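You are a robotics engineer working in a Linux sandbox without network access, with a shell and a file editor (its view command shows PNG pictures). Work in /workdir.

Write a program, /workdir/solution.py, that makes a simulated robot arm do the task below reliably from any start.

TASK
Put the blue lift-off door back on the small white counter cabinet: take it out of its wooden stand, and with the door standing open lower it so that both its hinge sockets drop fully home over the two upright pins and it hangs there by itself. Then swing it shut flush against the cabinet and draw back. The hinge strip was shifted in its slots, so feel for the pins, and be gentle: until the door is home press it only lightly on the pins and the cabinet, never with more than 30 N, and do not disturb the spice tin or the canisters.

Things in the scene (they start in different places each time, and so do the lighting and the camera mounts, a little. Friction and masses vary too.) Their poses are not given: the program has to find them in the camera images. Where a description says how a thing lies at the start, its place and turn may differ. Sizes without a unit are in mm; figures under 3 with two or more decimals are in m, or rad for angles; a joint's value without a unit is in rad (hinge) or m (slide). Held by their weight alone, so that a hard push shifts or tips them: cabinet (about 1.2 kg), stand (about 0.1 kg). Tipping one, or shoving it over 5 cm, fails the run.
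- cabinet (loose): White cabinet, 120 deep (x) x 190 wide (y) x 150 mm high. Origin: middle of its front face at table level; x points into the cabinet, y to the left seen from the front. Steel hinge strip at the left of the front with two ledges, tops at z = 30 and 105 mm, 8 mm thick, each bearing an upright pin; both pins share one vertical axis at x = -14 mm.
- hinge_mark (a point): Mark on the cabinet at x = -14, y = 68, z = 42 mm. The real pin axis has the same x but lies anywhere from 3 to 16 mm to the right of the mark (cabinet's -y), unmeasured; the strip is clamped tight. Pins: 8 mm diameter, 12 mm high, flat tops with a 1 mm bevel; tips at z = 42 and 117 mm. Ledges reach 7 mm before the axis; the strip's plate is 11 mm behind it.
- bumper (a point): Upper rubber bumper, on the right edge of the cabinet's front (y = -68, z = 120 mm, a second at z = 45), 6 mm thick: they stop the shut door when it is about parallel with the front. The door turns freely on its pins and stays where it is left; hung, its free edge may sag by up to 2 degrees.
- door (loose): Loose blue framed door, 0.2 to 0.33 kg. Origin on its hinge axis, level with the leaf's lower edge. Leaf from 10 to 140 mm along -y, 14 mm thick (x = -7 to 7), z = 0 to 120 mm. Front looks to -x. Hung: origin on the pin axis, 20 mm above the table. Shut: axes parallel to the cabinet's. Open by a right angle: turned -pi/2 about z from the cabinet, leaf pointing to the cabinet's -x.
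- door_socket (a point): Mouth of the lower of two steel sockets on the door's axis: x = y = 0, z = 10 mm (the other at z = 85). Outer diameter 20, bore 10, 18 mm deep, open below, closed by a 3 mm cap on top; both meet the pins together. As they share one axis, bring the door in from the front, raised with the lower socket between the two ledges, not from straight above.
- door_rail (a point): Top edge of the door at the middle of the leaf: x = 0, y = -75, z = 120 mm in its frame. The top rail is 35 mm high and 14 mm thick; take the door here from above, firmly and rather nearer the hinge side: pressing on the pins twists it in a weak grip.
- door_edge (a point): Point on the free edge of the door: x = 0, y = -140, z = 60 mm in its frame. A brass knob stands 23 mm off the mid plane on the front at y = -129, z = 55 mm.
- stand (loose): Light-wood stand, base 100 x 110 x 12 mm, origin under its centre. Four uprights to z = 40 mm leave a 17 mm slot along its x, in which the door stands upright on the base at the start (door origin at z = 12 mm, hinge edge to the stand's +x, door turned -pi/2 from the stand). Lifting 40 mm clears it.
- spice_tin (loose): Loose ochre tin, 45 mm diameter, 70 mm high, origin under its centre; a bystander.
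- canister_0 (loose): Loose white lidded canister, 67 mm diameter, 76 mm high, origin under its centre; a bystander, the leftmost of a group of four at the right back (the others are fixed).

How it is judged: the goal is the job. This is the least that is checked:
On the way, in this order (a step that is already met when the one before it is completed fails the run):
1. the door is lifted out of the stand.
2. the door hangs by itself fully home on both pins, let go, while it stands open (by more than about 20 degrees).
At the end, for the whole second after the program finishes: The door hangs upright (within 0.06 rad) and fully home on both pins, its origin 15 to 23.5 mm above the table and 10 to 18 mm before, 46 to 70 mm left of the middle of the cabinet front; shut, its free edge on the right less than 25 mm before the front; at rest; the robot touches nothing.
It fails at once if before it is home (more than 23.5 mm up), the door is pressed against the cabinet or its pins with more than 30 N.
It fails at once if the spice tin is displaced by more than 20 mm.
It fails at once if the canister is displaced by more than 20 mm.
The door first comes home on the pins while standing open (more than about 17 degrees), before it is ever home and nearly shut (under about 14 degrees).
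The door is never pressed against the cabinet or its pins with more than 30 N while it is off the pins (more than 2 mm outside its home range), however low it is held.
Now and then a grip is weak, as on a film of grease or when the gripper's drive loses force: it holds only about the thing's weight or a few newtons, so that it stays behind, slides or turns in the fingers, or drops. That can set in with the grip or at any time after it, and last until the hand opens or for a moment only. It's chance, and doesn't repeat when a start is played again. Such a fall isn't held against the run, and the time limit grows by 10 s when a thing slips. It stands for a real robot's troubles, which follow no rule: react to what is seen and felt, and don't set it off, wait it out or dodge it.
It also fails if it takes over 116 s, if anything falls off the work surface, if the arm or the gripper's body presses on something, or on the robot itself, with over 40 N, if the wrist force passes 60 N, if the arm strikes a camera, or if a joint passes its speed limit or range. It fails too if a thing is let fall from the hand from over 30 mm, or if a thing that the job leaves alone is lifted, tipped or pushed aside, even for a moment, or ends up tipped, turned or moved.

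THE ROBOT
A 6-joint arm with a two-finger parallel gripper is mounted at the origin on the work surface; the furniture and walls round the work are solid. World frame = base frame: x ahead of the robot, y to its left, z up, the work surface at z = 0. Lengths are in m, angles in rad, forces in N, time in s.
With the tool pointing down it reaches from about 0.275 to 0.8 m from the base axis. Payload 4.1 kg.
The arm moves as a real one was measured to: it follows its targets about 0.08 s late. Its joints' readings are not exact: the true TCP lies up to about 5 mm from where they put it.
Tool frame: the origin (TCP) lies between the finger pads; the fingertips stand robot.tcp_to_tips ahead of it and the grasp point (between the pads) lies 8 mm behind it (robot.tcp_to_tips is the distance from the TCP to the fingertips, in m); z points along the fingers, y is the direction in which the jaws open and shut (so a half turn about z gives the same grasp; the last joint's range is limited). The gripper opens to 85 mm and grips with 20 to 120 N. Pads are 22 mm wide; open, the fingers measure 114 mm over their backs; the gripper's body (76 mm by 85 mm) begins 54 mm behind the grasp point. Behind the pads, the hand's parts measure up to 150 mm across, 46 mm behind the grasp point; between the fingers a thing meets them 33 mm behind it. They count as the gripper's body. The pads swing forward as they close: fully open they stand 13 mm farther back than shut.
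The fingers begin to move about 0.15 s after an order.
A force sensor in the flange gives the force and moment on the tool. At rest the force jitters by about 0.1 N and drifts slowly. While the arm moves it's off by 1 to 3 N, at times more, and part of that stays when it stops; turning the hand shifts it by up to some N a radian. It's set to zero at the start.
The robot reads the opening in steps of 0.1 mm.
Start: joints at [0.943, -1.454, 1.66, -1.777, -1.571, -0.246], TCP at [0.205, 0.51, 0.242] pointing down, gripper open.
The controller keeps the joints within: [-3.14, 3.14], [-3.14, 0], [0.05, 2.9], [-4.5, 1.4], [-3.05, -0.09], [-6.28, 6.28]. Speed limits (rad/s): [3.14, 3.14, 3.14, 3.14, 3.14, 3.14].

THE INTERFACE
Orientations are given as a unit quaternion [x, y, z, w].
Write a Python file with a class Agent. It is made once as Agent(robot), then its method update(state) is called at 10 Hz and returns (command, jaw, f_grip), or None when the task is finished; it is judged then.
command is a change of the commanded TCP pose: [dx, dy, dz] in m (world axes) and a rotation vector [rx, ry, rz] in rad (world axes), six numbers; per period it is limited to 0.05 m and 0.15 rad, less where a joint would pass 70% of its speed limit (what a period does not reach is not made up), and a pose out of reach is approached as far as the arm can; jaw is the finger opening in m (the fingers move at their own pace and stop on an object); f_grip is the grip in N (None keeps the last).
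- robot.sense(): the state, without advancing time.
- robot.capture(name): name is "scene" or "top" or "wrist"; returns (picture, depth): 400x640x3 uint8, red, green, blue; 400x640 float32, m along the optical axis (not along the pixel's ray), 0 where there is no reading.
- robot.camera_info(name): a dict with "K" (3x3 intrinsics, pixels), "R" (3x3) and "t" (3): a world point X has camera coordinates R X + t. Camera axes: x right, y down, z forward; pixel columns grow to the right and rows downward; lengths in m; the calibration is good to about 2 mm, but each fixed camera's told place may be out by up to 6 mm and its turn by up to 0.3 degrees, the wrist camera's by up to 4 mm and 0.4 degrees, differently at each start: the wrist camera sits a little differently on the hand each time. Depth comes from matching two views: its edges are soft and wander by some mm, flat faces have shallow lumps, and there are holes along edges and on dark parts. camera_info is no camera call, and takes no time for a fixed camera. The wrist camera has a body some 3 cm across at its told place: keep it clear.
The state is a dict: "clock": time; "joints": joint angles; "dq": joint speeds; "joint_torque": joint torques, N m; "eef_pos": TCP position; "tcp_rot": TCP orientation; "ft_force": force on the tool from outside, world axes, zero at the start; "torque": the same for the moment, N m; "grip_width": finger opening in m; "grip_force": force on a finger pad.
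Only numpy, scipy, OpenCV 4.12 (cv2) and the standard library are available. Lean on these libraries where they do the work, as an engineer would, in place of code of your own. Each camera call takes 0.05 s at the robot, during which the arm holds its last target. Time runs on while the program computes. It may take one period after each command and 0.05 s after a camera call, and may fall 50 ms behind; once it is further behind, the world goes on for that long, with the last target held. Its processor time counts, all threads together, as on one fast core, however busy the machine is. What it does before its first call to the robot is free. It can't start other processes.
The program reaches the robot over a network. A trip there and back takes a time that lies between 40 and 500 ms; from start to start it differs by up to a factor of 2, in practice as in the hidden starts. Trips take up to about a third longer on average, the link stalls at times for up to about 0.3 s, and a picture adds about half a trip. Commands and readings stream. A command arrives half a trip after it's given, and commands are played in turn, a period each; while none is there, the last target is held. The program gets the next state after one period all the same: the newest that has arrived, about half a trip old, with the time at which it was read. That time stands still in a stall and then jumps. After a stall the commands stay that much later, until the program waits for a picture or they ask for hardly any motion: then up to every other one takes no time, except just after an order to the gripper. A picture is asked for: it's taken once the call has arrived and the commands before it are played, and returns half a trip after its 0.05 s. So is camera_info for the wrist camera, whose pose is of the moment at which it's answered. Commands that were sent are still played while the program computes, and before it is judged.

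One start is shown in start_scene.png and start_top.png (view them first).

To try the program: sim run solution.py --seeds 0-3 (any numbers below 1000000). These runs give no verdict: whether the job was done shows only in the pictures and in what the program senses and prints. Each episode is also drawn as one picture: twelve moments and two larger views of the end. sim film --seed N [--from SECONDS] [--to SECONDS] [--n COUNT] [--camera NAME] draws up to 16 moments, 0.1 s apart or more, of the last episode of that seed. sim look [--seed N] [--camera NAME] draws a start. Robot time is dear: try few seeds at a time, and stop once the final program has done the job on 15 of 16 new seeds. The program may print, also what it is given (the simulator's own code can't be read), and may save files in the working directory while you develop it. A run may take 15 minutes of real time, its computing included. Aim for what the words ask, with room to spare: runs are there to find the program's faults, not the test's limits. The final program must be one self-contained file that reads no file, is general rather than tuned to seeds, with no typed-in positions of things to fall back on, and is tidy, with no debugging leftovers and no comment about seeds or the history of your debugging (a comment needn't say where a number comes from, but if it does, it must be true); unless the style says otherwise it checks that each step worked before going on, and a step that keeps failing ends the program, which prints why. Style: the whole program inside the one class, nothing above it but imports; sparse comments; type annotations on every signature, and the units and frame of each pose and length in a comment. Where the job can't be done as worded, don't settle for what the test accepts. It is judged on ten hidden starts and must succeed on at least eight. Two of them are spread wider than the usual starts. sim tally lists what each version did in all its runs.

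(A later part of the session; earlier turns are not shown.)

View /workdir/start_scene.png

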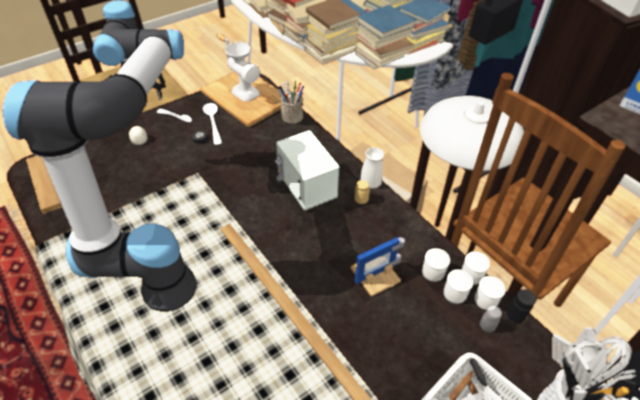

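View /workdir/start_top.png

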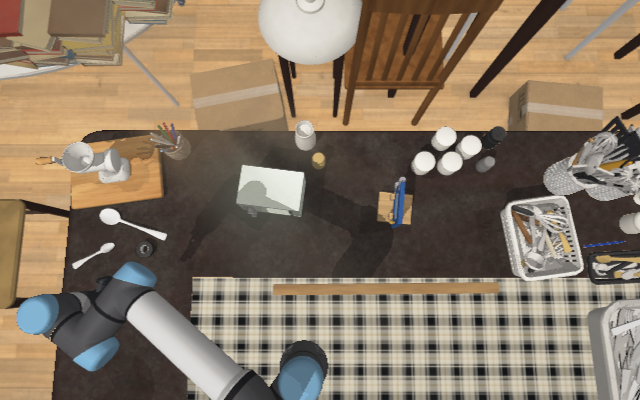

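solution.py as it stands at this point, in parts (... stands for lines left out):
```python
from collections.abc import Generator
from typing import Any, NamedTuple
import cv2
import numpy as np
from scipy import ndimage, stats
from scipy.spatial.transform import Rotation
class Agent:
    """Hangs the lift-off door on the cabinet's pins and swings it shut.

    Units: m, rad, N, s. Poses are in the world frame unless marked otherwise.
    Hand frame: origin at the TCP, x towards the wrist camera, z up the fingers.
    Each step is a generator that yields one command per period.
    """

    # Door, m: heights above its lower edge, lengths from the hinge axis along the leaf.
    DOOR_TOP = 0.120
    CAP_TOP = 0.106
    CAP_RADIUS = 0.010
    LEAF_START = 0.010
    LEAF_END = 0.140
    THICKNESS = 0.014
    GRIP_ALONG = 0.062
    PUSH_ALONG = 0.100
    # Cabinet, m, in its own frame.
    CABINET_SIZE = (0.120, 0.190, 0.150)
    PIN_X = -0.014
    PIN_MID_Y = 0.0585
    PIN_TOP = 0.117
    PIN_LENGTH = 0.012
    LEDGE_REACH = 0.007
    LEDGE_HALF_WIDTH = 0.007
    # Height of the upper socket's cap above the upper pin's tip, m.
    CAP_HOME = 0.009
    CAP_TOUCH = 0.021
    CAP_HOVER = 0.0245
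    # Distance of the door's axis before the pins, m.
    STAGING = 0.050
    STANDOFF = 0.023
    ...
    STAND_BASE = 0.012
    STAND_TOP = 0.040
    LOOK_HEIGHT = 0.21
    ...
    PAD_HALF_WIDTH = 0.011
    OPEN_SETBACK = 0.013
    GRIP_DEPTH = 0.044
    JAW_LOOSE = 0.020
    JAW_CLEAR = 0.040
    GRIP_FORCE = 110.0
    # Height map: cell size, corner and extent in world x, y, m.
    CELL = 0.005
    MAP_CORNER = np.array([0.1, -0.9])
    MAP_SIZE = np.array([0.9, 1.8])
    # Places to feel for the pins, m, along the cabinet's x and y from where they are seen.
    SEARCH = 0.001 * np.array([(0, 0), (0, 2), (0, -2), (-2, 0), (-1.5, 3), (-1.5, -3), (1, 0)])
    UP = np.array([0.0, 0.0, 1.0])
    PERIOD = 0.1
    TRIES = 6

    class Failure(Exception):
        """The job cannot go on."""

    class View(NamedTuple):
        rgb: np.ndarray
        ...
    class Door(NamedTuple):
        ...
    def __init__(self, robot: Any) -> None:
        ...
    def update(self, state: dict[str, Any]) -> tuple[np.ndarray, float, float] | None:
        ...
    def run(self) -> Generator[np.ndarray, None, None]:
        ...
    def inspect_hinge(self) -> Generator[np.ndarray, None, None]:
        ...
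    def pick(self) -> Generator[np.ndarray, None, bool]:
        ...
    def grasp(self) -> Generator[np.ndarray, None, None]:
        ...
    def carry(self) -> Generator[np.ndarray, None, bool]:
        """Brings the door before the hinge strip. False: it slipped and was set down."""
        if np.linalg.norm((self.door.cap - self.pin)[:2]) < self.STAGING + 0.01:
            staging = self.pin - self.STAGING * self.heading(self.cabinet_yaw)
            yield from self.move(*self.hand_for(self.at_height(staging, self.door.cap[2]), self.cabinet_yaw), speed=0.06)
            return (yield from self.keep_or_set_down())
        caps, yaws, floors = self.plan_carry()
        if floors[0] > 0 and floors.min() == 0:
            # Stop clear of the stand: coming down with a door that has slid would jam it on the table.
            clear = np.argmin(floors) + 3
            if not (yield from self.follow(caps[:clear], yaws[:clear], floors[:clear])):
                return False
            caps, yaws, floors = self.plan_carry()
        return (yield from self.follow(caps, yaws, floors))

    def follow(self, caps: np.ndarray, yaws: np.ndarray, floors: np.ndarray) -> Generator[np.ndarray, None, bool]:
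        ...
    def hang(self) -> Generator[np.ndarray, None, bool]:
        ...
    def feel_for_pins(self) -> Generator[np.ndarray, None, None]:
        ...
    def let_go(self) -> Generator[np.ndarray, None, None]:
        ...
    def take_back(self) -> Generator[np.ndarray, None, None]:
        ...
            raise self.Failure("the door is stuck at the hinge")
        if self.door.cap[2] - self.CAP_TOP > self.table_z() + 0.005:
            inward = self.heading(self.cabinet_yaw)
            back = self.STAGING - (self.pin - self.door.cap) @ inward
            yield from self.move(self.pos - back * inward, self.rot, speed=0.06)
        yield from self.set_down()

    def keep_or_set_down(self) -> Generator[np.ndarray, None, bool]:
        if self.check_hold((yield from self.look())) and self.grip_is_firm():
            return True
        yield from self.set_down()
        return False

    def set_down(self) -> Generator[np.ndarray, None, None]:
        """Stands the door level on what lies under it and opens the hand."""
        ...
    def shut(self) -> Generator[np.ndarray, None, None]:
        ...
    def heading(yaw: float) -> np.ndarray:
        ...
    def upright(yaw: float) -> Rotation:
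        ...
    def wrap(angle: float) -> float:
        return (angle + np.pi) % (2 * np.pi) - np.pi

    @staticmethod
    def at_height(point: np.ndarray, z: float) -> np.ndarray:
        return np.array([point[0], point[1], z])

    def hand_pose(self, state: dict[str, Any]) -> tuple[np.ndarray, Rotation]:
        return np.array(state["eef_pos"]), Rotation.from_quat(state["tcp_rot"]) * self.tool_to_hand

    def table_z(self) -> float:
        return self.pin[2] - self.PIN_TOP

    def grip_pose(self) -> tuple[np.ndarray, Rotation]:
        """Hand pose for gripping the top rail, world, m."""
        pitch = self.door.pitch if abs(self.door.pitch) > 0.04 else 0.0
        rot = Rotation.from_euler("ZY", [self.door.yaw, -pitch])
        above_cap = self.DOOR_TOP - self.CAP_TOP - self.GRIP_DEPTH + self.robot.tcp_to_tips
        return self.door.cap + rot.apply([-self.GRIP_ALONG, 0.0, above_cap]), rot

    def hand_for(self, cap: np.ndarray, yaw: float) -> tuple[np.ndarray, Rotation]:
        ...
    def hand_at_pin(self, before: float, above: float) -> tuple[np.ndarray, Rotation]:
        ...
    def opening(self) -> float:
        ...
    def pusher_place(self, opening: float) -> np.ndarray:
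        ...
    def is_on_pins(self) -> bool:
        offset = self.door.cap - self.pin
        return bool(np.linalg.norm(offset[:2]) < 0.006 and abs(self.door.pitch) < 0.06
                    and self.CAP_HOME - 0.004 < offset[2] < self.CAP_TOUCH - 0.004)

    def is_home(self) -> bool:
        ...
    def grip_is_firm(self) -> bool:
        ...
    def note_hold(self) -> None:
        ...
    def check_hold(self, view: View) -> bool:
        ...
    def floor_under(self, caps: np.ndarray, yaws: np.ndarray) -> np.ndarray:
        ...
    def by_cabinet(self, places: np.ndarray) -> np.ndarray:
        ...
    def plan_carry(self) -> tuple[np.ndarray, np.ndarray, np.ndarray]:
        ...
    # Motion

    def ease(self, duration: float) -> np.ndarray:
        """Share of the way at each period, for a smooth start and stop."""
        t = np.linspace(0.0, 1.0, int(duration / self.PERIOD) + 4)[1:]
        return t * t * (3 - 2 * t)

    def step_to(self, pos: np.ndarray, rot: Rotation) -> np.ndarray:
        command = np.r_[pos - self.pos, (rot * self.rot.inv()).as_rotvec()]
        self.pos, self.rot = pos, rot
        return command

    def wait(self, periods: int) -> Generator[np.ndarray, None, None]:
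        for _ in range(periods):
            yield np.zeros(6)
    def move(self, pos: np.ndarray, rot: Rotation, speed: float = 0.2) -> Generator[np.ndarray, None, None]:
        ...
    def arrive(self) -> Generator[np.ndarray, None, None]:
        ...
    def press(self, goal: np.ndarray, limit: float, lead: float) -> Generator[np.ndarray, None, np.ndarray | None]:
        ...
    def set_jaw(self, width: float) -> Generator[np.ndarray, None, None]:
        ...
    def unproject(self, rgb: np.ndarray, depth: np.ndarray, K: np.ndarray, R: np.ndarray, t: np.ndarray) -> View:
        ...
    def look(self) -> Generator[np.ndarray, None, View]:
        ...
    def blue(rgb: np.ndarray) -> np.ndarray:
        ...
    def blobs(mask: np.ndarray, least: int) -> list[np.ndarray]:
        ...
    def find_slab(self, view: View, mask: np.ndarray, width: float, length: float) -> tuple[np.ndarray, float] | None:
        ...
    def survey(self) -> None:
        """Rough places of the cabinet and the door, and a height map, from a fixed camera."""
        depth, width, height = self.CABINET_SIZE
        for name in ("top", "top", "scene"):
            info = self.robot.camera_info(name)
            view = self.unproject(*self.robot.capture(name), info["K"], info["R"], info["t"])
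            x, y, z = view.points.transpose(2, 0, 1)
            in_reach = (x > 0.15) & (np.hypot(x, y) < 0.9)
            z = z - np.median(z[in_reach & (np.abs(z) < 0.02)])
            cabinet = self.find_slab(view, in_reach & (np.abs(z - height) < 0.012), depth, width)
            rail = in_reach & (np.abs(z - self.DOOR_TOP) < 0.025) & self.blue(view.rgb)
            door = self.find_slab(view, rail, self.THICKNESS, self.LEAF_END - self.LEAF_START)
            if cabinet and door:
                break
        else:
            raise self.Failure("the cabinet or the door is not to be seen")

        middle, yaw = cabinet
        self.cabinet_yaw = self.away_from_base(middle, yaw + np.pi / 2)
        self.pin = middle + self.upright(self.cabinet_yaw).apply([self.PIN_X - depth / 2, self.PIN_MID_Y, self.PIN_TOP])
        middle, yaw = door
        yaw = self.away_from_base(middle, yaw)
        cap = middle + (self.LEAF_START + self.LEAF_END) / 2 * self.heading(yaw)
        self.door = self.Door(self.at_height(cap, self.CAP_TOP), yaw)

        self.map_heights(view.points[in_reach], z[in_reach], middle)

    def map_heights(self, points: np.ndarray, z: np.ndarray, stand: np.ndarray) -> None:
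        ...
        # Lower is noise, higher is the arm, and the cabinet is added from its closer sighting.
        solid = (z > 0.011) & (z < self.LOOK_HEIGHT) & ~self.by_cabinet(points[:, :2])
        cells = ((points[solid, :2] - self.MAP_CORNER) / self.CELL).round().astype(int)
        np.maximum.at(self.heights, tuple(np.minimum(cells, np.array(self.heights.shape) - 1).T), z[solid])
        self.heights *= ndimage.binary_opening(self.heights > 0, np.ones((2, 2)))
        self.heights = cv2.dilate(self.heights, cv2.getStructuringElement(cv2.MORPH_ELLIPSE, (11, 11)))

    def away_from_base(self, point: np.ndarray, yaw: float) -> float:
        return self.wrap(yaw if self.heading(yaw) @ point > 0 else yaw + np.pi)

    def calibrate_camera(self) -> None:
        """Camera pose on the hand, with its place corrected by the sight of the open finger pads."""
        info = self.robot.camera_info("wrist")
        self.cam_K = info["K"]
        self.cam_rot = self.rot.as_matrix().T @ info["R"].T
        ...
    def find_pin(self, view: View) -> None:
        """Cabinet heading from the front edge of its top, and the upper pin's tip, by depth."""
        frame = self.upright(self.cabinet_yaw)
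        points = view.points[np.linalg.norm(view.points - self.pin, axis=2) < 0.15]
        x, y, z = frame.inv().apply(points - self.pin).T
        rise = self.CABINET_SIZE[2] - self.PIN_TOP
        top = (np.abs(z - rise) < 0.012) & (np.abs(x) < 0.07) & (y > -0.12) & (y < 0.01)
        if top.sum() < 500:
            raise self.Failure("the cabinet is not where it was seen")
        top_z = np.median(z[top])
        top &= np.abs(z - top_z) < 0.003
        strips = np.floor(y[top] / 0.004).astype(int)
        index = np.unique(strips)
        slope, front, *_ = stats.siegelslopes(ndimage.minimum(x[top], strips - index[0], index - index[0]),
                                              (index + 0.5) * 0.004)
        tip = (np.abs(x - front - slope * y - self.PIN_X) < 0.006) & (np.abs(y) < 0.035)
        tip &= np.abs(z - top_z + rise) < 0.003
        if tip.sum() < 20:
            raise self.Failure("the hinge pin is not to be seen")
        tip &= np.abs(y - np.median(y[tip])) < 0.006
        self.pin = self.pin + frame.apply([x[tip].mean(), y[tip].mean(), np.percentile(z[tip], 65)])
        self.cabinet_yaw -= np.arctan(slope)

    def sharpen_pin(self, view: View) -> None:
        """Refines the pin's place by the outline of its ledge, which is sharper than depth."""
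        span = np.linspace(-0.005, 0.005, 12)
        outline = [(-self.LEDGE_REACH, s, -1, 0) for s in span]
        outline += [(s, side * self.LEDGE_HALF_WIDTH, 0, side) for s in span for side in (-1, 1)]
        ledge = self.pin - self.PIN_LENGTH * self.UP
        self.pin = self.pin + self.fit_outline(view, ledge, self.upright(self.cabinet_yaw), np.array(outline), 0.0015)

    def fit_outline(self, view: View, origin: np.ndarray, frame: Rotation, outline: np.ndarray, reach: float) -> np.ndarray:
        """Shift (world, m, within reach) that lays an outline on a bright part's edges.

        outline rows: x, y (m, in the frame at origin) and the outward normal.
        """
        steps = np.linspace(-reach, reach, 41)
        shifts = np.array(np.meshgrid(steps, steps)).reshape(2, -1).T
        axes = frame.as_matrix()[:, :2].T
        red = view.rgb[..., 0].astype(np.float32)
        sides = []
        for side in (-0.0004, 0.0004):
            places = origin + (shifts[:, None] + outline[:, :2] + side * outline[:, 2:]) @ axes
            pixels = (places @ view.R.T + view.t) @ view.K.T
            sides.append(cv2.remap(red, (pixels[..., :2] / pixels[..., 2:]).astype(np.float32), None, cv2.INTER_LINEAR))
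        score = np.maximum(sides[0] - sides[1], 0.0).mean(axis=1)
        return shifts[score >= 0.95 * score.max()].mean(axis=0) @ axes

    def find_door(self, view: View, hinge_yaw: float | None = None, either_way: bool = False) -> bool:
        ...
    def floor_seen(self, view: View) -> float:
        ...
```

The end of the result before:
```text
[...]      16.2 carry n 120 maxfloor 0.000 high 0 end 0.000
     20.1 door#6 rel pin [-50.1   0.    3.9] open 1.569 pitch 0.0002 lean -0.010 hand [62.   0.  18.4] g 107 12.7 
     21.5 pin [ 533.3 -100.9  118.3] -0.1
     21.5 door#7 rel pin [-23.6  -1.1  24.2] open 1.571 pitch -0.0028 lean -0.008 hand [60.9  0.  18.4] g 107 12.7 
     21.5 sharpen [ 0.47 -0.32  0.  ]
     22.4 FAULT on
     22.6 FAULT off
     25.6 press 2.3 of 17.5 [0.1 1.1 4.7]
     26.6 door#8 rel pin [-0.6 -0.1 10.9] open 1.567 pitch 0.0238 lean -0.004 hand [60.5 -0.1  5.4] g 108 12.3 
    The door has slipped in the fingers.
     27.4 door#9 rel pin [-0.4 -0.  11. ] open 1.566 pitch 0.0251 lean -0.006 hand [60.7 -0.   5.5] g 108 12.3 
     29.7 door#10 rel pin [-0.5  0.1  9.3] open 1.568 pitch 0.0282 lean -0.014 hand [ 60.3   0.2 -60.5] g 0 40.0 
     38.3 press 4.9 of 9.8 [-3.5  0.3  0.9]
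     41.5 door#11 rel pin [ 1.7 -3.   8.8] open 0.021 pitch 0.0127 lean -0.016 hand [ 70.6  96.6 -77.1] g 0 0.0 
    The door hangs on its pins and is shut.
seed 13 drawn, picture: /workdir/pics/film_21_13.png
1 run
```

```bash
cd /workdir; python3 - <<'E'
s=open('solution.py').read()
def rep(a,b):
    global s
    assert s.count(a)==1,(s.count(a),a)
    s=s.replace(a,b)
rep('''            cabinet = self.find_slab(view, in_reach & (np.abs(z - height) < 0.012), depth, width)
''','''            top = in_reach & (np.abs(z - height) < 0.012)
            top &= ndimage.binary_opening(ndimage.binary_closing(top), np.ones((5, 5)))
            cabinet = self.find_slab(view, top, depth, width)
''')
rep("np.linalg.norm(offset[:2]) < 0.006 and","np.linalg.norm(offset[:2]) < 0.009 and")
rep('''            yield from self.move(*self.hand_for(self.at_height(staging, self.door.cap[2]), self.cabinet_yaw), speed=0.06)
''','''            staging[2] = self.door.cap[2]
            yield from self.move(*self.hand_for(staging, self.cabinet_yaw), speed=0.06)
''')
rep('''    def fit_outline(self, view: View, origin: np.ndarray, frame: Rotation, outline: np.ndarray, reach: float) -> np.ndarray:''','''    def fit_outline(self, view: View, origin: np.ndarray, frame: Rotation, outline: np.ndarray,
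                    reach: float) -> np.ndarray:''')
rep('''            sides.append(cv2.remap(red, (pixels[..., :2] / pixels[..., 2:]).astype(np.float32), None, cv2.INTER_LINEAR))
''','''            pixels = (pixels[..., :2] / pixels[..., 2:]).astype(np.float32)
            sides.append(cv2.remap(red, pixels, None, cv2.INTER_LINEAR))
''')
rep('''        self.pin = middle + self.upright(self.cabinet_yaw).apply([self.PIN_X - depth / 2, self.PIN_MID_Y, self.PIN_TOP])
''','''        to_pin = [self.PIN_X - depth / 2, self.PIN_MID_Y, self.PIN_TOP]
        self.pin = middle + self.upright(self.cabinet_yaw).apply(to_pin)
''')
rep("slope, front, *_ = stats","slope, front = stats")
rep('''    # Door, m: heights above its lower edge, lengths from the hinge axis along the leaf.''','''    # Door, m: heights above its lower edge, lengths from the hinge axis along the leaf.
    # The cap is the top of the upper socket.''')
rep("    # Cabinet, m, in its own frame.","    # Cabinet, m, in its own frame. PIN_MID_Y is the middle of the range in which the pins lie.")
rep("    # Height of the upper socket's cap above the upper pin's tip, m.","    # Height of the cap above the upper pin's tip, m.")
rep("    PERIOD = 0.1\n","    PERIOD = 0.1  # s\n")
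rep('''    def table_z(self) -> float:
''','''    def table_z(self) -> float:
        """Height of the table as the arm reads it here, world, m."""
''')
rep('''-> tuple[np.ndarray, Rotation]:
        return np.array(state["eef_pos"])''','''-> tuple[np.ndarray, Rotation]:
        """Measured hand pose, world, m."""
        return np.array(state["eef_pos"])''')
rep('''rot: Rotation) -> np.ndarray:
        command =''','''rot: Rotation) -> np.ndarray:
        """Command that makes the pose (world, m) the hand's target."""
        command =''')
rep('''    def away_from_base(self, point: np.ndarray, yaw: float) -> float:
''','''    def away_from_base(self, point: np.ndarray, yaw: float) -> float:
        """The yaw or its opposite (world, rad), whichever points away from the robot at point (world, m)."""
''')
rep('''    def keep_or_set_down(self) -> Generator[np.ndarray, None, bool]:
''','''    def keep_or_set_down(self) -> Generator[np.ndarray, None, bool]:
        """True if the door is held as before; otherwise it is set down."""
''')
open('solution.py','w').write(s)
E
awk 'length>120{print FILENAME": "FNR}' solution.py; cat solution.py
```

```text
from collections.abc import Generator
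from typing import Any, NamedTuple

import cv2
import numpy as np
from scipy import ndimage, stats
from scipy.spatial.transform import Rotation


class Agent:
    """Hangs the lift-off door on the cabinet's pins and swings it shut.

    Units: m, rad, N, s. Poses are in the world frame unless marked otherwise.
    Hand frame: origin at the TCP, x towards the wrist camera, z up the fingers.
    Each step is a generator that yields one command per period.
    """

    # Door, m: heights above its lower edge, lengths from the hinge axis along the leaf.
    # The cap is the top of the upper socket.
    DOOR_TOP = 0.120
    CAP_TOP = 0.106
    CAP_RADIUS = 0.010
    LEAF_START = 0.010
    LEAF_END = 0.140
    THICKNESS = 0.014
    GRIP_ALONG = 0.062
    PUSH_ALONG = 0.100
    # Cabinet, m, in its own frame. PIN_MID_Y is the middle of the range in which the pins lie.
    CABINET_SIZE = (0.120, 0.190, 0.150)
    PIN_X = -0.014
    PIN_MID_Y = 0.0585
    PIN_TOP = 0.117
    PIN_LENGTH = 0.012
    LEDGE_REACH = 0.007
    LEDGE_HALF_WIDTH = 0.007
    # Height of the cap above the upper pin's tip, m.
    CAP_HOME = 0.009
    CAP_TOUCH = 0.021
    CAP_HOVER = 0.0245
    # Distance of the door's axis before the pins, m.
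    STAGING = 0.050
    STANDOFF = 0.023
    # Heights above the table, m.
    STAND_BASE = 0.012
    STAND_TOP = 0.040
    LOOK_HEIGHT = 0.21
    # Gripper, m and N.
    PAD_HALF_WIDTH = 0.011
    OPEN_SETBACK = 0.013
    GRIP_DEPTH = 0.044
    JAW_LOOSE = 0.020
    JAW_CLEAR = 0.040
    GRIP_FORCE = 110.0
    # Height map: cell size, corner and extent in world x, y, m.
    CELL = 0.005
    MAP_CORNER = np.array([0.1, -0.9])
    MAP_SIZE = np.array([0.9, 1.8])
    # Places to feel for the pins, m, along the cabinet's x and y from where they are seen.
    SEARCH = 0.001 * np.array([(0, 0), (0, 2), (0, -2), (-2, 0), (-1.5, 3), (-1.5, -3), (1, 0)])
    UP = np.array([0.0, 0.0, 1.0])
    PERIOD = 0.1  # s
    TRIES = 6

    class Failure(Exception):
        """The job cannot go on."""

    class View(NamedTuple):
        rgb: np.ndarray
        points: np.ndarray  # per pixel, world, m; NaN without a reading
        K: np.ndarray
        R: np.ndarray  # camera = R world + t
        t: np.ndarray  # m

    class Door(NamedTuple):
        cap: np.ndarray  # middle of the upper socket's top, world, m
        yaw: float  # heading from the free edge to the hinge, world, rad
        pitch: float = 0.0  # rise of the leaf towards the hinge, rad
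        lean: float = 0.0  # of its top to the right of the heading, rad

    def __init__(self, robot: Any) -> None:
        self.robot = robot
        self.state: dict[str, Any] = {}
        self.job = self.run()
        self.jaw = 0.085  # m
        self.pos = np.zeros(3)  # commanded hand pose, world, m
        self.rot = Rotation.identity()
        self.tool_to_hand = Rotation.from_euler("x", np.pi)
        self.cam_K = np.eye(3)
        self.cam_pos = np.zeros(3)  # wrist camera in the hand frame, m
        self.cam_rot = np.eye(3)
        self.heights = np.zeros((self.MAP_SIZE / self.CELL).round().astype(int), np.float32)  # m
        self.pin = np.zeros(3)  # tip of the upper pin, world, m
        self.cabinet_yaw = 0.0  # world, rad
        self.door = self.Door(np.zeros(3), 0.0)  # as last seen
        self.held_cap = np.zeros(3)  # hand frame, m
        self.held_pitch = 0.0  # of the door in the hand, rad
        self.pitch_bias: float | None = None  # what the wrist camera reads for a level door, rad

    def update(self, state: dict[str, Any]) -> tuple[np.ndarray, float, float] | None:
        self.state = state
        try:
            command = next(self.job, None)
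        except self.Failure as reason:
            print(f"Stopped: {reason}")
            return None
        return None if command is None else (command, self.jaw, self.GRIP_FORCE)

    # The job

    def run(self) -> Generator[np.ndarray, None, None]:
        self.pos, self.rot = self.hand_pose(self.state)
        self.survey()
        self.calibrate_camera()
        yield from self.inspect_hinge()
        for _ in range(self.TRIES):
            if (yield from self.pick()) and (yield from self.carry()) and (yield from self.hang()):
                break
        else:
            raise self.Failure("the door could not be hung")
        yield from self.shut()
        print("The door hangs on its pins and is shut.")

    def inspect_hinge(self) -> Generator[np.ndarray, None, None]:
        """Finds the pin from two places, which also shows how far the hand's yaw reading is off."""
        hands, sights = [], []
        for side in (0.05, -0.06):
            rot = self.upright(self.cabinet_yaw)
            place = self.at_height(self.pin + rot.apply([-0.068, side, 0.0]), self.LOOK_HEIGHT)
            yield from self.move(place, self.rot if hands else rot)
            self.find_pin((yield from self.look()))
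            hands.append(self.pos)
            sights.append(self.pin - self.pos)
        moved, seen = hands[1] - hands[0], sights[0] - sights[1]
        error = self.wrap(np.arctan2(moved[1], moved[0]) - np.arctan2(seen[1], seen[0]))
        if abs(error) > 0.1:
            raise self.Failure("two views of the pin disagree")
        twist = self.upright(error)
        self.tool_to_hand, self.rot = self.tool_to_hand * twist, self.rot * twist
        self.pin = self.pos + twist.apply(sights[1])
        self.cabinet_yaw += error

    def pick(self) -> Generator[np.ndarray, None, bool]:
        """Takes the standing door and lifts it. False: it slipped and was let go."""
        self.jaw = self.JAW_CLEAR
        yield from self.move(self.at_height(self.pos, self.LOOK_HEIGHT), self.rot)
        yield from self.move(self.at_height(self.grip_pose()[0], self.LOOK_HEIGHT), self.upright(self.door.yaw))
        view = yield from self.look()
        if not self.find_door(view, either_way=True):
            print("The door's socket is not seen: looking again.")
            return False
        lift = 0.043 if self.floor_seen(view) > self.table_z() + self.STAND_BASE / 2 else 0.018
        yield from self.grasp()
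        yield from self.move(*self.hand_for(self.door.cap + lift * self.UP, self.door.yaw), speed=0.1)
        return (yield from self.keep_or_set_down())

    def grasp(self) -> Generator[np.ndarray, None, None]:
        """Comes down on the top rail of the resting door and grips it firmly."""
        grip, rot = self.grip_pose()
        yield from self.move(grip + rot.apply((self.GRIP_DEPTH + 0.012) * self.UP), rot)
        yield from self.move(grip, rot, speed=0.1)
        for _ in range(4):
            yield from self.set_jaw(0.0)
            view = yield from self.look()
            if self.grip_is_firm():
                break
            print("The grip is weak: taking hold again.")
            yield from self.set_jaw(self.JAW_CLEAR)
        else:
            raise self.Failure("the gripper gets no firm hold of the door")
        self.find_door(view)
        if self.pitch_bias is None:
            self.pitch_bias, self.door = self.door.pitch, self.door._replace(pitch=0.0)
        self.note_hold()

    def carry(self) -> Generator[np.ndarray, None, bool]:
        """Brings the door before the hinge strip. False: it slipped and was set down."""
        if np.linalg.norm((self.door.cap - self.pin)[:2]) < self.STAGING + 0.01:
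            staging = self.pin - self.STAGING * self.heading(self.cabinet_yaw)
            staging[2] = self.door.cap[2]
            yield from self.move(*self.hand_for(staging, self.cabinet_yaw), speed=0.06)
            return (yield from self.keep_or_set_down())
        caps, yaws, floors = self.plan_carry()
        if floors[0] > 0 and floors.min() == 0:
            # Stop clear of the stand: coming down with a door that has slid would jam it on the table.
            clear = np.argmin(floors) + 3
            if not (yield from self.follow(caps[:clear], yaws[:clear], floors[:clear])):
                return False
            caps, yaws, floors = self.plan_carry()
        return (yield from self.follow(caps, yaws, floors))

    def follow(self, caps: np.ndarray, yaws: np.ndarray, floors: np.ndarray) -> Generator[np.ndarray, None, bool]:
        """Carries the door along a planned path. False: it slipped and was set down."""
        yield from self.move(*self.hand_for(caps[0], yaws[0]), speed=0.06)
        strides = np.linalg.norm(np.diff(caps, axis=0), axis=1) + 0.1 * np.abs(np.diff(yaws)) + 1e-6
        run = np.r_[0.0, np.cumsum(strides)]
        for mark in run[-1] * self.ease(run[-1] / 0.13):
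            *cap, yaw, floor = (np.interp(mark, run, column) for column in (*caps.T, yaws, floors))
            if floor < 0.03 and not self.grip_is_firm():
                break
            yield self.step_to(*self.hand_for(np.array(cap), yaw))
        else:
            return (yield from self.keep_or_set_down())
        print("The grip has weakened.")
        yield from self.set_down()
        return False

    def hang(self) -> Generator[np.ndarray, None, bool]:
        """Lowers the open door over the pins and lets go. False: it was set down instead."""
        yield from self.move(*self.hand_at_pin(self.STANDOFF, self.CAP_HOVER), speed=0.08)
        view = yield from self.look()
        self.find_pin(view)
        if self.check_hold(view) and self.grip_is_firm():
            self.sharpen_pin(view)
            yield from self.move(*self.hand_at_pin(0.003, self.CAP_HOVER), speed=0.04)
            for _ in range(3):
                yield from self.feel_for_pins()
                self.find_door((yield from self.look()))
                if not self.is_on_pins():
                    break
                yield from self.let_go()
                if self.is_home():
                    return True
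                print("The door is not fully home: taking hold again.")
                yield from self.grasp()
        yield from self.take_back()
        return False

    def feel_for_pins(self) -> Generator[np.ndarray, None, None]:
        """Lowers the door under force watch, shifting it wherever it catches."""
        for offset in self.SEARCH:
            home, rot = self.hand_at_pin(0.0, self.CAP_HOME)
            aim = home + self.upright(self.cabinet_yaw).apply([*offset, 0.0])
            yield from self.move(self.at_height(aim, self.pos[2]), rot, speed=0.015)
            for _ in range(4):
                force = yield from self.press(self.at_height(self.pos, home[2] - 0.002), 4.0, 0.001)
                left = self.pos[2] - home[2]
                if force is None or left < 0.0015 or not self.grip_is_firm():
                    return
                side = self.at_height(force, 0.0)
                on_tips = left > self.PIN_LENGTH - 0.002
                if on_tips and np.linalg.norm(side) < 0.3 * force[2]:
                    break
                # A bevel or a bore pushes the socket towards the pin's axis.
                yield from self.move(self.pos + 0.0005 * (side / np.linalg.norm(side) + self.UP), rot)
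            if not on_tips:
                return
            yield from self.move(self.pos + 0.002 * self.UP, rot)
            if not self.check_hold((yield from self.look())):
                return

    def let_go(self) -> Generator[np.ndarray, None, None]:
        """Opens the hand, rises clear of the door and looks at it."""
        yield from self.set_jaw(self.JAW_CLEAR)
        yield from self.move(self.pos + (self.GRIP_DEPTH + 0.02) * self.UP, self.rot, speed=0.12)
        self.find_door((yield from self.look()))

    def take_back(self) -> Generator[np.ndarray, None, None]:
        """Lifts the door off the hinge strip, draws it away and sets it down."""
        print("Taking the door back from the hinge.")
        for _ in range(4):
            offset = self.door.cap - self.pin
            rise = self.CAP_HOVER - offset[2]
            if np.linalg.norm(offset[:2]) > 0.017 or offset[2] < self.CAP_HOME - 0.006 or rise < 0.0015:
                break
            before = self.door.cap[2]
            yield from self.press(self.pos + (rise + 0.001) * self.UP, 10.0, 0.002)
            self.find_door((yield from self.look()))
            if self.door.cap[2] - before < rise / 3:
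                # The door rests on something, so the fingers can open without dropping it.
                yield from self.let_go()
                yield from self.grasp()
        else:
            raise self.Failure("the door is stuck at the hinge")
        if self.door.cap[2] - self.CAP_TOP > self.table_z() + 0.005:
            inward = self.heading(self.cabinet_yaw)
            back = self.STAGING - (self.pin - self.door.cap) @ inward
            yield from self.move(self.pos - back * inward, self.rot, speed=0.06)
        yield from self.set_down()

    def keep_or_set_down(self) -> Generator[np.ndarray, None, bool]:
        """True if the door is held as before; otherwise it is set down."""
        if self.check_hold((yield from self.look())) and self.grip_is_firm():
            return True
        yield from self.set_down()
        return False

    def set_down(self) -> Generator[np.ndarray, None, None]:
        """Stands the door level on what lies under it and opens the hand."""
        print("Setting the door down for a new grip.")
        view = yield from self.look()
        self.find_door(view)
        self.note_hold()
        if self.state["grip_width"] > self.THICKNESS / 2:
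            yaw = self.rot.as_euler("ZYX")[0]
            standing = self.floor_seen(view) + self.CAP_TOP
            clear = self.table_z() + self.floor_under(self.door.cap[None], np.array([yaw]))[0] + self.CAP_TOP
            higher_end = self.door.cap[2] + max(-self.door.pitch, 0.0) * self.LEAF_END
            level = min(higher_end, max(standing, clear) + 0.008)
            yield from self.move(*self.hand_for(self.at_height(self.door.cap, level), yaw), speed=0.04)
            if level > standing + 0.002:
                yield from self.press(self.pos - (level - standing) * self.UP, 4.0, 0.002)
            yield from self.set_jaw(self.JAW_LOOSE)
            # A dragged door leans: bring its top back over its foot before the fingers leave it.
            for _ in range(3):
                self.find_door((yield from self.look()))
                if abs(self.door.lean) < 0.04:
                    break
                to_foot = self.DOOR_TOP * np.sin(self.door.lean) * self.heading(self.door.yaw + np.pi / 2)
                yield from self.move(self.pos + to_foot, self.rot, speed=0.03)
        yield from self.set_jaw(self.JAW_CLEAR)

    def shut(self) -> Generator[np.ndarray, None, None]:
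        """Pushes the door's front round with the side of the closed fingers."""
        rot = self.upright(self.cabinet_yaw)
        inward = self.heading(self.cabinet_yaw)
        self.jaw = 0.0
        for _ in range(3):
            start, stop = self.opening() + 0.2, 0.035
            yield from self.move(self.pusher_place(start) + 0.04 * self.UP, rot)
< truncated lines 320-492 >
...0)

    def arrive(self) -> Generator[np.ndarray, None, None]:
        """Waits until the readings show the hand at its target."""
        for _ in range(15):
            if np.linalg.norm(self.state["eef_pos"] - self.pos) < 0.0002:
                break
            yield from self.wait(1)
        yield from self.wait(1)

    def press(self, goal: np.ndarray, limit: float, lead: float) -> Generator[np.ndarray, None, np.ndarray | None]:
        """Creeps to the goal (world, m) until it is resisted by limit N; returns that force, if any.

        The target never runs more than lead m before the last reading, however late that is.
        """
        yield from self.arrive()
        rest = np.array(self.state["ft_force"])
        way = (goal - self.pos) / max(np.linalg.norm(goal - self.pos), 1e-9)
        deadline = self.state["clock"] + 4.0 + np.linalg.norm(goal - self.pos) / lead
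        while self.state["clock"] < deadline:
            force, reached = self.state["ft_force"] - rest, np.array(self.state["eef_pos"])
            if -force @ way > limit or np.linalg.norm(force) > 2.5 * limit:
                yield self.step_to(self.pos - max((self.pos - reached) @ way, 0.0) * way, self.rot)
                return force
            if (goal - reached) @ way < 0.0002:
                break
            stride = min(lead / 3, (goal - self.pos) @ way, lead - (self.pos - reached) @ way)
            yield self.step_to(self.pos + max(stride, 0.0) * way, self.rot)
        return None

    def set_jaw(self, width: float) -> Generator[np.ndarray, None, None]:
        """Orders a finger opening (m) and waits until it is reached or the fingers bear on the door."""
        self.jaw = width
        for _ in range(20):
            yield from self.wait(1)
            opening = self.state["grip_width"]
            if abs(opening - width) < 0.002 or (width == 0 and self.state["grip_force"] > 5.0):
                break

    # Perception

    def unproject(self, rgb: np.ndarray, depth: np.ndarray, K: np.ndarray, R: np.ndarray, t: np.ndarray) -> View:
        rows, cols = np.indices(depth.shape, np.float32)
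        z = np.where(depth > 0, depth, np.nan)
        seen = np.dstack([(cols - K[0, 2]) / K[0, 0] * z, (rows - K[1, 2]) / K[1, 1] * z, z])
        return self.View(rgb, ((seen.reshape(-1, 3) - t) @ R).reshape(seen.shape), K, R, t)

    def look(self) -> Generator[np.ndarray, None, View]:
        yield from self.wait(3)
        rgb, depth = self.robot.capture("wrist")
        self.state = self.robot.sense()
        pos, rot = self.hand_pose(self.state)
        if np.linalg.norm(pos - self.pos) > 0.003 and np.abs(self.state["dq"]).max() < 0.01:
            self.pos, self.rot = pos, rot  # the target was out of reach
        R = (rot.as_matrix() @ self.cam_rot).T
        return self.unproject(rgb, depth, self.cam_K, R, -R @ (pos + rot.apply(self.cam_pos)))

    @staticmethod
    def blue(rgb: np.ndarray) -> np.ndarray:
        tinted = cv2.inRange(cv2.cvtColor(rgb, cv2.COLOR_RGB2HSV), (95, 65, 0), (130, 255, 255)) > 0
        return tinted & (cv2.subtract(rgb[..., 2], rgb[..., 0]) > 22)

    @staticmethod
    def blobs(mask: np.ndarray, least: int) -> list[np.ndarray]:
        """Masks of the connected parts with at least so many pixels, largest first."""
        labels, _ = ndimage.label(mask, np.ones((3, 3)))
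        sizes = np.bincount(labels.ravel())[1:]
        return [labels == index + 1 for index in np.argsort(-sizes) if sizes[index] >= least]

    def find_slab(self, view: View, mask: np.ndarray, width: float, length: float) -> tuple[np.ndarray, float] | None:
        """Middle (world, m) and heading (rad) of the long side of a rectangle of the given size, m."""
        fits = []
        for blob in self.blobs(mask, 40):
            middle, sides, angle = cv2.minAreaRect((1000 * view.points[blob][:, :2]).astype(np.float32))
            misfit = np.abs(np.sort(sides) / 1000 - [width, length]).max()
            yaw = np.radians(angle) + (np.pi / 2 if sides[1] > sides[0] else 0.0)
            fits.append((misfit, np.array([*middle, 0.0]) / 1000, yaw))
        fits = [fit for fit in fits if fit[0] < 0.035]
        return min(fits, key=lambda fit: fit[0])[1:] if fits else None

    def survey(self) -> None:
        """Rough places of the cabinet and the door, and a height map, from a fixed camera."""
        depth, width, height = self.CABINET_SIZE
        for name in ("top", "top", "scene"):
            info = self.robot.camera_info(name)
            view = self.unproject(*self.robot.capture(name), info["K"], info["R"], info["t"])
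            x, y, z = view.points.transpose(2, 0, 1)
            in_reach = (x > 0.15) & (np.hypot(x, y) < 0.9)
            z = z - np.median(z[in_reach & (np.abs(z) < 0.02)])
            top = in_reach & (np.abs(z - height) < 0.012)
            top &= ndimage.binary_opening(ndimage.binary_closing(top), np.ones((5, 5)))
            cabinet = self.find_slab(view, top, depth, width)
            rail = in_reach & (np.abs(z - self.DOOR_TOP) < 0.025) & self.blue(view.rgb)
            door = self.find_slab(view, rail, self.THICKNESS, self.LEAF_END - self.LEAF_START)
            if cabinet and door:
                break
        else:
            raise self.Failure("the cabinet or the door is not to be seen")

        middle, yaw = cabinet
        self.cabinet_yaw = self.away_from_base(middle, yaw + np.pi / 2)
        to_pin = [self.PIN_X - depth / 2, self.PIN_MID_Y, self.PIN_TOP]
        self.pin = middle + self.upright(self.cabinet_yaw).apply(to_pin)
        middle, yaw = door
        yaw = self.away_from_base(middle, yaw)
        cap = middle + (self.LEAF_START + self.LEAF_END) / 2 * self.heading(yaw)
        self.door = self.Door(self.at_height(cap, self.CAP_TOP), yaw)

        self.map_heights(view.points[in_reach], z[in_reach], middle)

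    def map_heights(self, points: np.ndarray, z: np.ndarray, stand: np.ndarray) -> None:
        """Height map with a margin, from points (world, m), their heights and the stand's middle."""
        along, across, _ = np.abs(self.upright(self.door.yaw).inv().apply(points - stand)).T
        z = np.where((along < 0.06) & (across < 0.06), np.maximum(z, self.STAND_BASE), z)
        z = np.where((along < 0.1) & (across < 0.035), np.minimum(z, self.STAND_TOP), z)
        # Lower is noise, higher is the arm, and the cabinet is added from its closer sighting.
        solid = (z > 0.011) & (z < self.LOOK_HEIGHT) & ~self.by_cabinet(points[:, :2])
        cells = ((points[solid, :2] - self.MAP_CORNER) / self.CELL).round().astype(int)
        np.maximum.at(self.heights, tuple(np.minimum(cells, np.array(self.heights.shape) - 1).T), z[solid])
        self.heights *= ndimage.binary_opening(self.heights > 0, np.ones((2, 2)))
        self.heights = cv2.dilate(self.heights, cv2.getStructuringElement(cv2.MORPH_ELLIPSE, (11, 11)))

    def away_from_base(self, point: np.ndarray, yaw: float) -> float:
        """The yaw or its opposite (world, rad), whichever points away from the robot at point (world, m)."""
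        return self.wrap(yaw if self.heading(yaw) @ point > 0 else yaw + np.pi)

    def calibrate_camera(self) -> None:
        """Camera pose on the hand, with its place corrected by the sight of the open finger pads."""
        info = self.robot.camera_info("wrist")
        self.cam_K = info["K"]
        self.cam_rot = self.rot.as_matrix().T @ info["R"].T
        self.cam_pos = self.rot.inv().apply(-info["R"].T @ info["t"] - self.pos)
        R = self.cam_rot.T
        points = self.unproject(*self.robot.capture("wrist"), self.cam_K, R, -R @ self.cam_pos).points
        tip_z = self.OPEN_SETBACK - self.robot.tcp_to_tips
        x, y, z = points[(np.abs(points - [0.0, 0.0, tip_z]) < [0.02, 0.06, 0.028]).all(axis=2)].T
        pad = z > tip_z + 0.01
        if min((pad & (y > 0)).sum(), (pad & (y < 0)).sum()) < 50:
            raise self.Failure("the wrist camera does not see the fingers")
        side_x = np.percentile(x[pad], 90)
        middle_y = (np.percentile(y[pad & (y > 0)], 15) + np.percentile(y[pad & (y < 0)], 85)) / 2
        end_z = np.percentile(z[x > side_x - 0.001], 1)
        self.cam_pos -= np.clip([side_x - self.PAD_HALF_WIDTH, middle_y, end_z - tip_z], -0.005, 0.005)

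    def find_pin(self, view: View) -> None:
        """Cabinet heading from the front edge of its top, and the upper pin's tip, by depth."""
        frame = self.upright(self.cabinet_yaw)
        points = view.points[np.linalg.norm(view.points - self.pin, axis=2) < 0.15]
        x, y, z = frame.inv().apply(points - self.pin).T
        rise = self.CABINET_SIZE[2] - self.PIN_TOP
        top = (np.abs(z - rise) < 0.012) & (np.abs(x) < 0.07) & (y > -0.12) & (y < 0.01)
        if top.sum() < 500:
            raise self.Failure("the cabinet is not where it was seen")
        top_z = np.median(z[top])
        top &= np.abs(z - top_z) < 0.003
        strips = np.floor(y[top] / 0.004).astype(int)
        index = np.unique(strips)
        slope, front = stats.siegelslopes(ndimage.minimum(x[top], strips - index[0], index - index[0]),
                                              (index + 0.5) * 0.004)
        tip = (np.abs(x - front - slope * y - self.PIN_X) < 0.006) & (np.abs(y) < 0.035)
        tip &= np.abs(z - top_z + rise) < 0.003
        if tip.sum() < 20:
            raise self.Failure("the hinge pin is not to be seen")
        tip &= np.abs(y - np.median(y[tip])) < 0.006
        self.pin = self.pin + frame.apply([x[tip].mean(), y[tip].mean(), np.percentile(z[tip], 65)])
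        self.cabinet_yaw -= np.arctan(slope)

    def sharpen_pin(self, view: View) -> None:
        """Refines the pin's place by the outline of its ledge, which is sharper than depth."""
        span = np.linspace(-0.005, 0.005, 12)
        outline = [(-self.LEDGE_REACH, s, -1, 0) for s in span]
        outline += [(s, side * self.LEDGE_HALF_WIDTH, 0, side) for s in span for side in (-1, 1)]
        ledge = self.pin - self.PIN_LENGTH * self.UP
        self.pin = self.pin + self.fit_outline(view, ledge, self.upright(self.cabinet_yaw), np.array(outline), 0.0015)

    def fit_outline(self, view: View, origin: np.ndarray, frame: Rotation, outline: np.ndarray,
                    reach: float) -> np.ndarray:
        """Shift (world, m, within reach) that lays an outline on a bright part's edges.

        outline rows: x, y (m, in the frame at origin) and the outward normal.
        """
        steps = np.linspace(-reach, reach, 41)
        shifts = np.array(np.meshgrid(steps, steps)).reshape(2, -1).T
        axes = frame.as_matrix()[:, :2].T
        red = view.rgb[..., 0].astype(np.float32)
        sides = []
        for side in (-0.0004, 0.0004):
            places = origin + (shifts[:, None] + outline[:, :2] + side * outline[:, 2:]) @ axes
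            pixels = (places @ view.R.T + view.t) @ view.K.T
            pixels = (pixels[..., :2] / pixels[..., 2:]).astype(np.float32)
            sides.append(cv2.remap(red, pixels, None, cv2.INTER_LINEAR))
        score = np.maximum(sides[0] - sides[1], 0.0).mean(axis=1)
        return shifts[score >= 0.95 * score.max()].mean(axis=0) @ axes

    def find_door(self, view: View, hinge_yaw: float | None = None, either_way: bool = False) -> bool:
        """Door pose from its top edge and socket. False if the socket is not seen.

        The hinge lies roughly towards hinge_yaw (world, rad; the hand's x if None), unless either_way.
        """
        hand, rot = self.hand_pose(self.state)
        hint = rot.apply([1.0, 0.0, 0.0]) if hinge_yaw is None else self.heading(hinge_yaw)
        blue = self.blue(view.rgb)
        near = np.linalg.norm(view.points - hand, axis=2) < 0.25
        parts = self.blobs(blue & near, 400)
        if not parts:
            raise self.Failure("the door is lost from sight")
        leaf = view.points[parts[0]]
        core = cv2.erode(blue.astype(np.uint8), np.ones((7, 7), np.uint8))[parts[0]] > 0
        if core.sum() < 100:
            raise self.Failure("too little of the door is to be seen")
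        top = core
        for _ in range(2):
            middle = leaf[top].mean(axis=0)
            way = np.linalg.eigh(np.cov(leaf[top, :2].T))[1][:, 1]
            way *= np.sign(way @ hint[:2])
            along = (leaf - middle)[:, :2] @ way
            strips = ((along - along.min()) / 0.004).astype(int)
            index = np.unique(strips[core])
            tops = [np.percentile(leaf[core & (strips == i), 2], 70) for i in index]
            slope, level = stats.siegelslopes(tops, along.min() + (index + 0.5) * 0.004)
            top = core & (np.abs(leaf[:, 2] - level - slope * along) < 0.0015)
        rail = self.at_height(middle, level)
        around = view.points[np.linalg.norm(view.points - rail, axis=2) < 0.16] - rail
        ends = []
        for sign in (1, -1) if either_way else (1,):
            yaw, pitch = np.arctan2(sign * way[1], sign * way[0]), np.arctan(sign * slope)
            frame = Rotation.from_euler("ZY", [yaw, -pitch])
            x, y, z = (around @ frame.as_matrix()).T
            # The leaf's end is taken from its shape, as glare can wash out its colour.
            face = np.sort(np.r_[0.0, x[(x > 0) & (np.abs(y) < 0.004) & (np.abs(z) < 0.0015)], 1.0])
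            axis = face[np.argmax(np.diff(face) > 0.005)] + self.LEAF_START
            below = self.CAP_TOP - self.DOOR_TOP
            cap = rail + frame.apply([axis, 0.0, below])
            on_cap = z[(np.hypot(x - axis, y) < 0.007) & (np.abs(z - below) < 0.003)] - below
            ends.append((on_cap, cap, frame, yaw, pitch))
        on_cap, cap, frame, yaw, pitch = max(ends, key=lambda end: len(end[0]))
        if cap[2] - self.table_z() < self.CAP_TOP / 2:
            raise self.Failure("the door has fallen flat and cannot be picked up")
        if len(on_cap) > 30:
            cap = cap + frame.apply([0.0, 0.0, np.median(on_cap)])
            angles = np.linspace(-2.1, 2.1, 36)
            normals = np.column_stack([np.cos(angles), np.sin(angles)])
            cap = cap + self.fit_outline(view, cap, frame, np.hstack([self.CAP_RADIUS * normals, normals]), 0.003)
        _, y, z = frame.inv().apply(leaf[core] - rail).T
        middle_strip = (np.abs(y) < 0.004) & (np.abs(z) < 0.003)
        lean = np.arctan(np.polyfit(y[middle_strip], z[middle_strip], 1)[0])
        self.door = self.Door(cap, yaw, pitch - (self.pitch_bias or 0.0), lean)
        return len(on_cap) > 30

    def floor_seen(self, view: View) -> float:
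        """Height (world, m) of the surface beside the door's lower edge."""
        table = self.table_z()
        points = view.points[view.points[..., 2] < table + 0.025]
        x, y, z = self.upright(self.door.yaw).inv().apply(points - self.at_height(self.door.cap, 0.0)).T
        beside = z[(x < -0.03) & (x > -0.11) & (np.abs(y) < 0.045)]
        return float(np.median(beside)) if len(beside) > 100 else table
```

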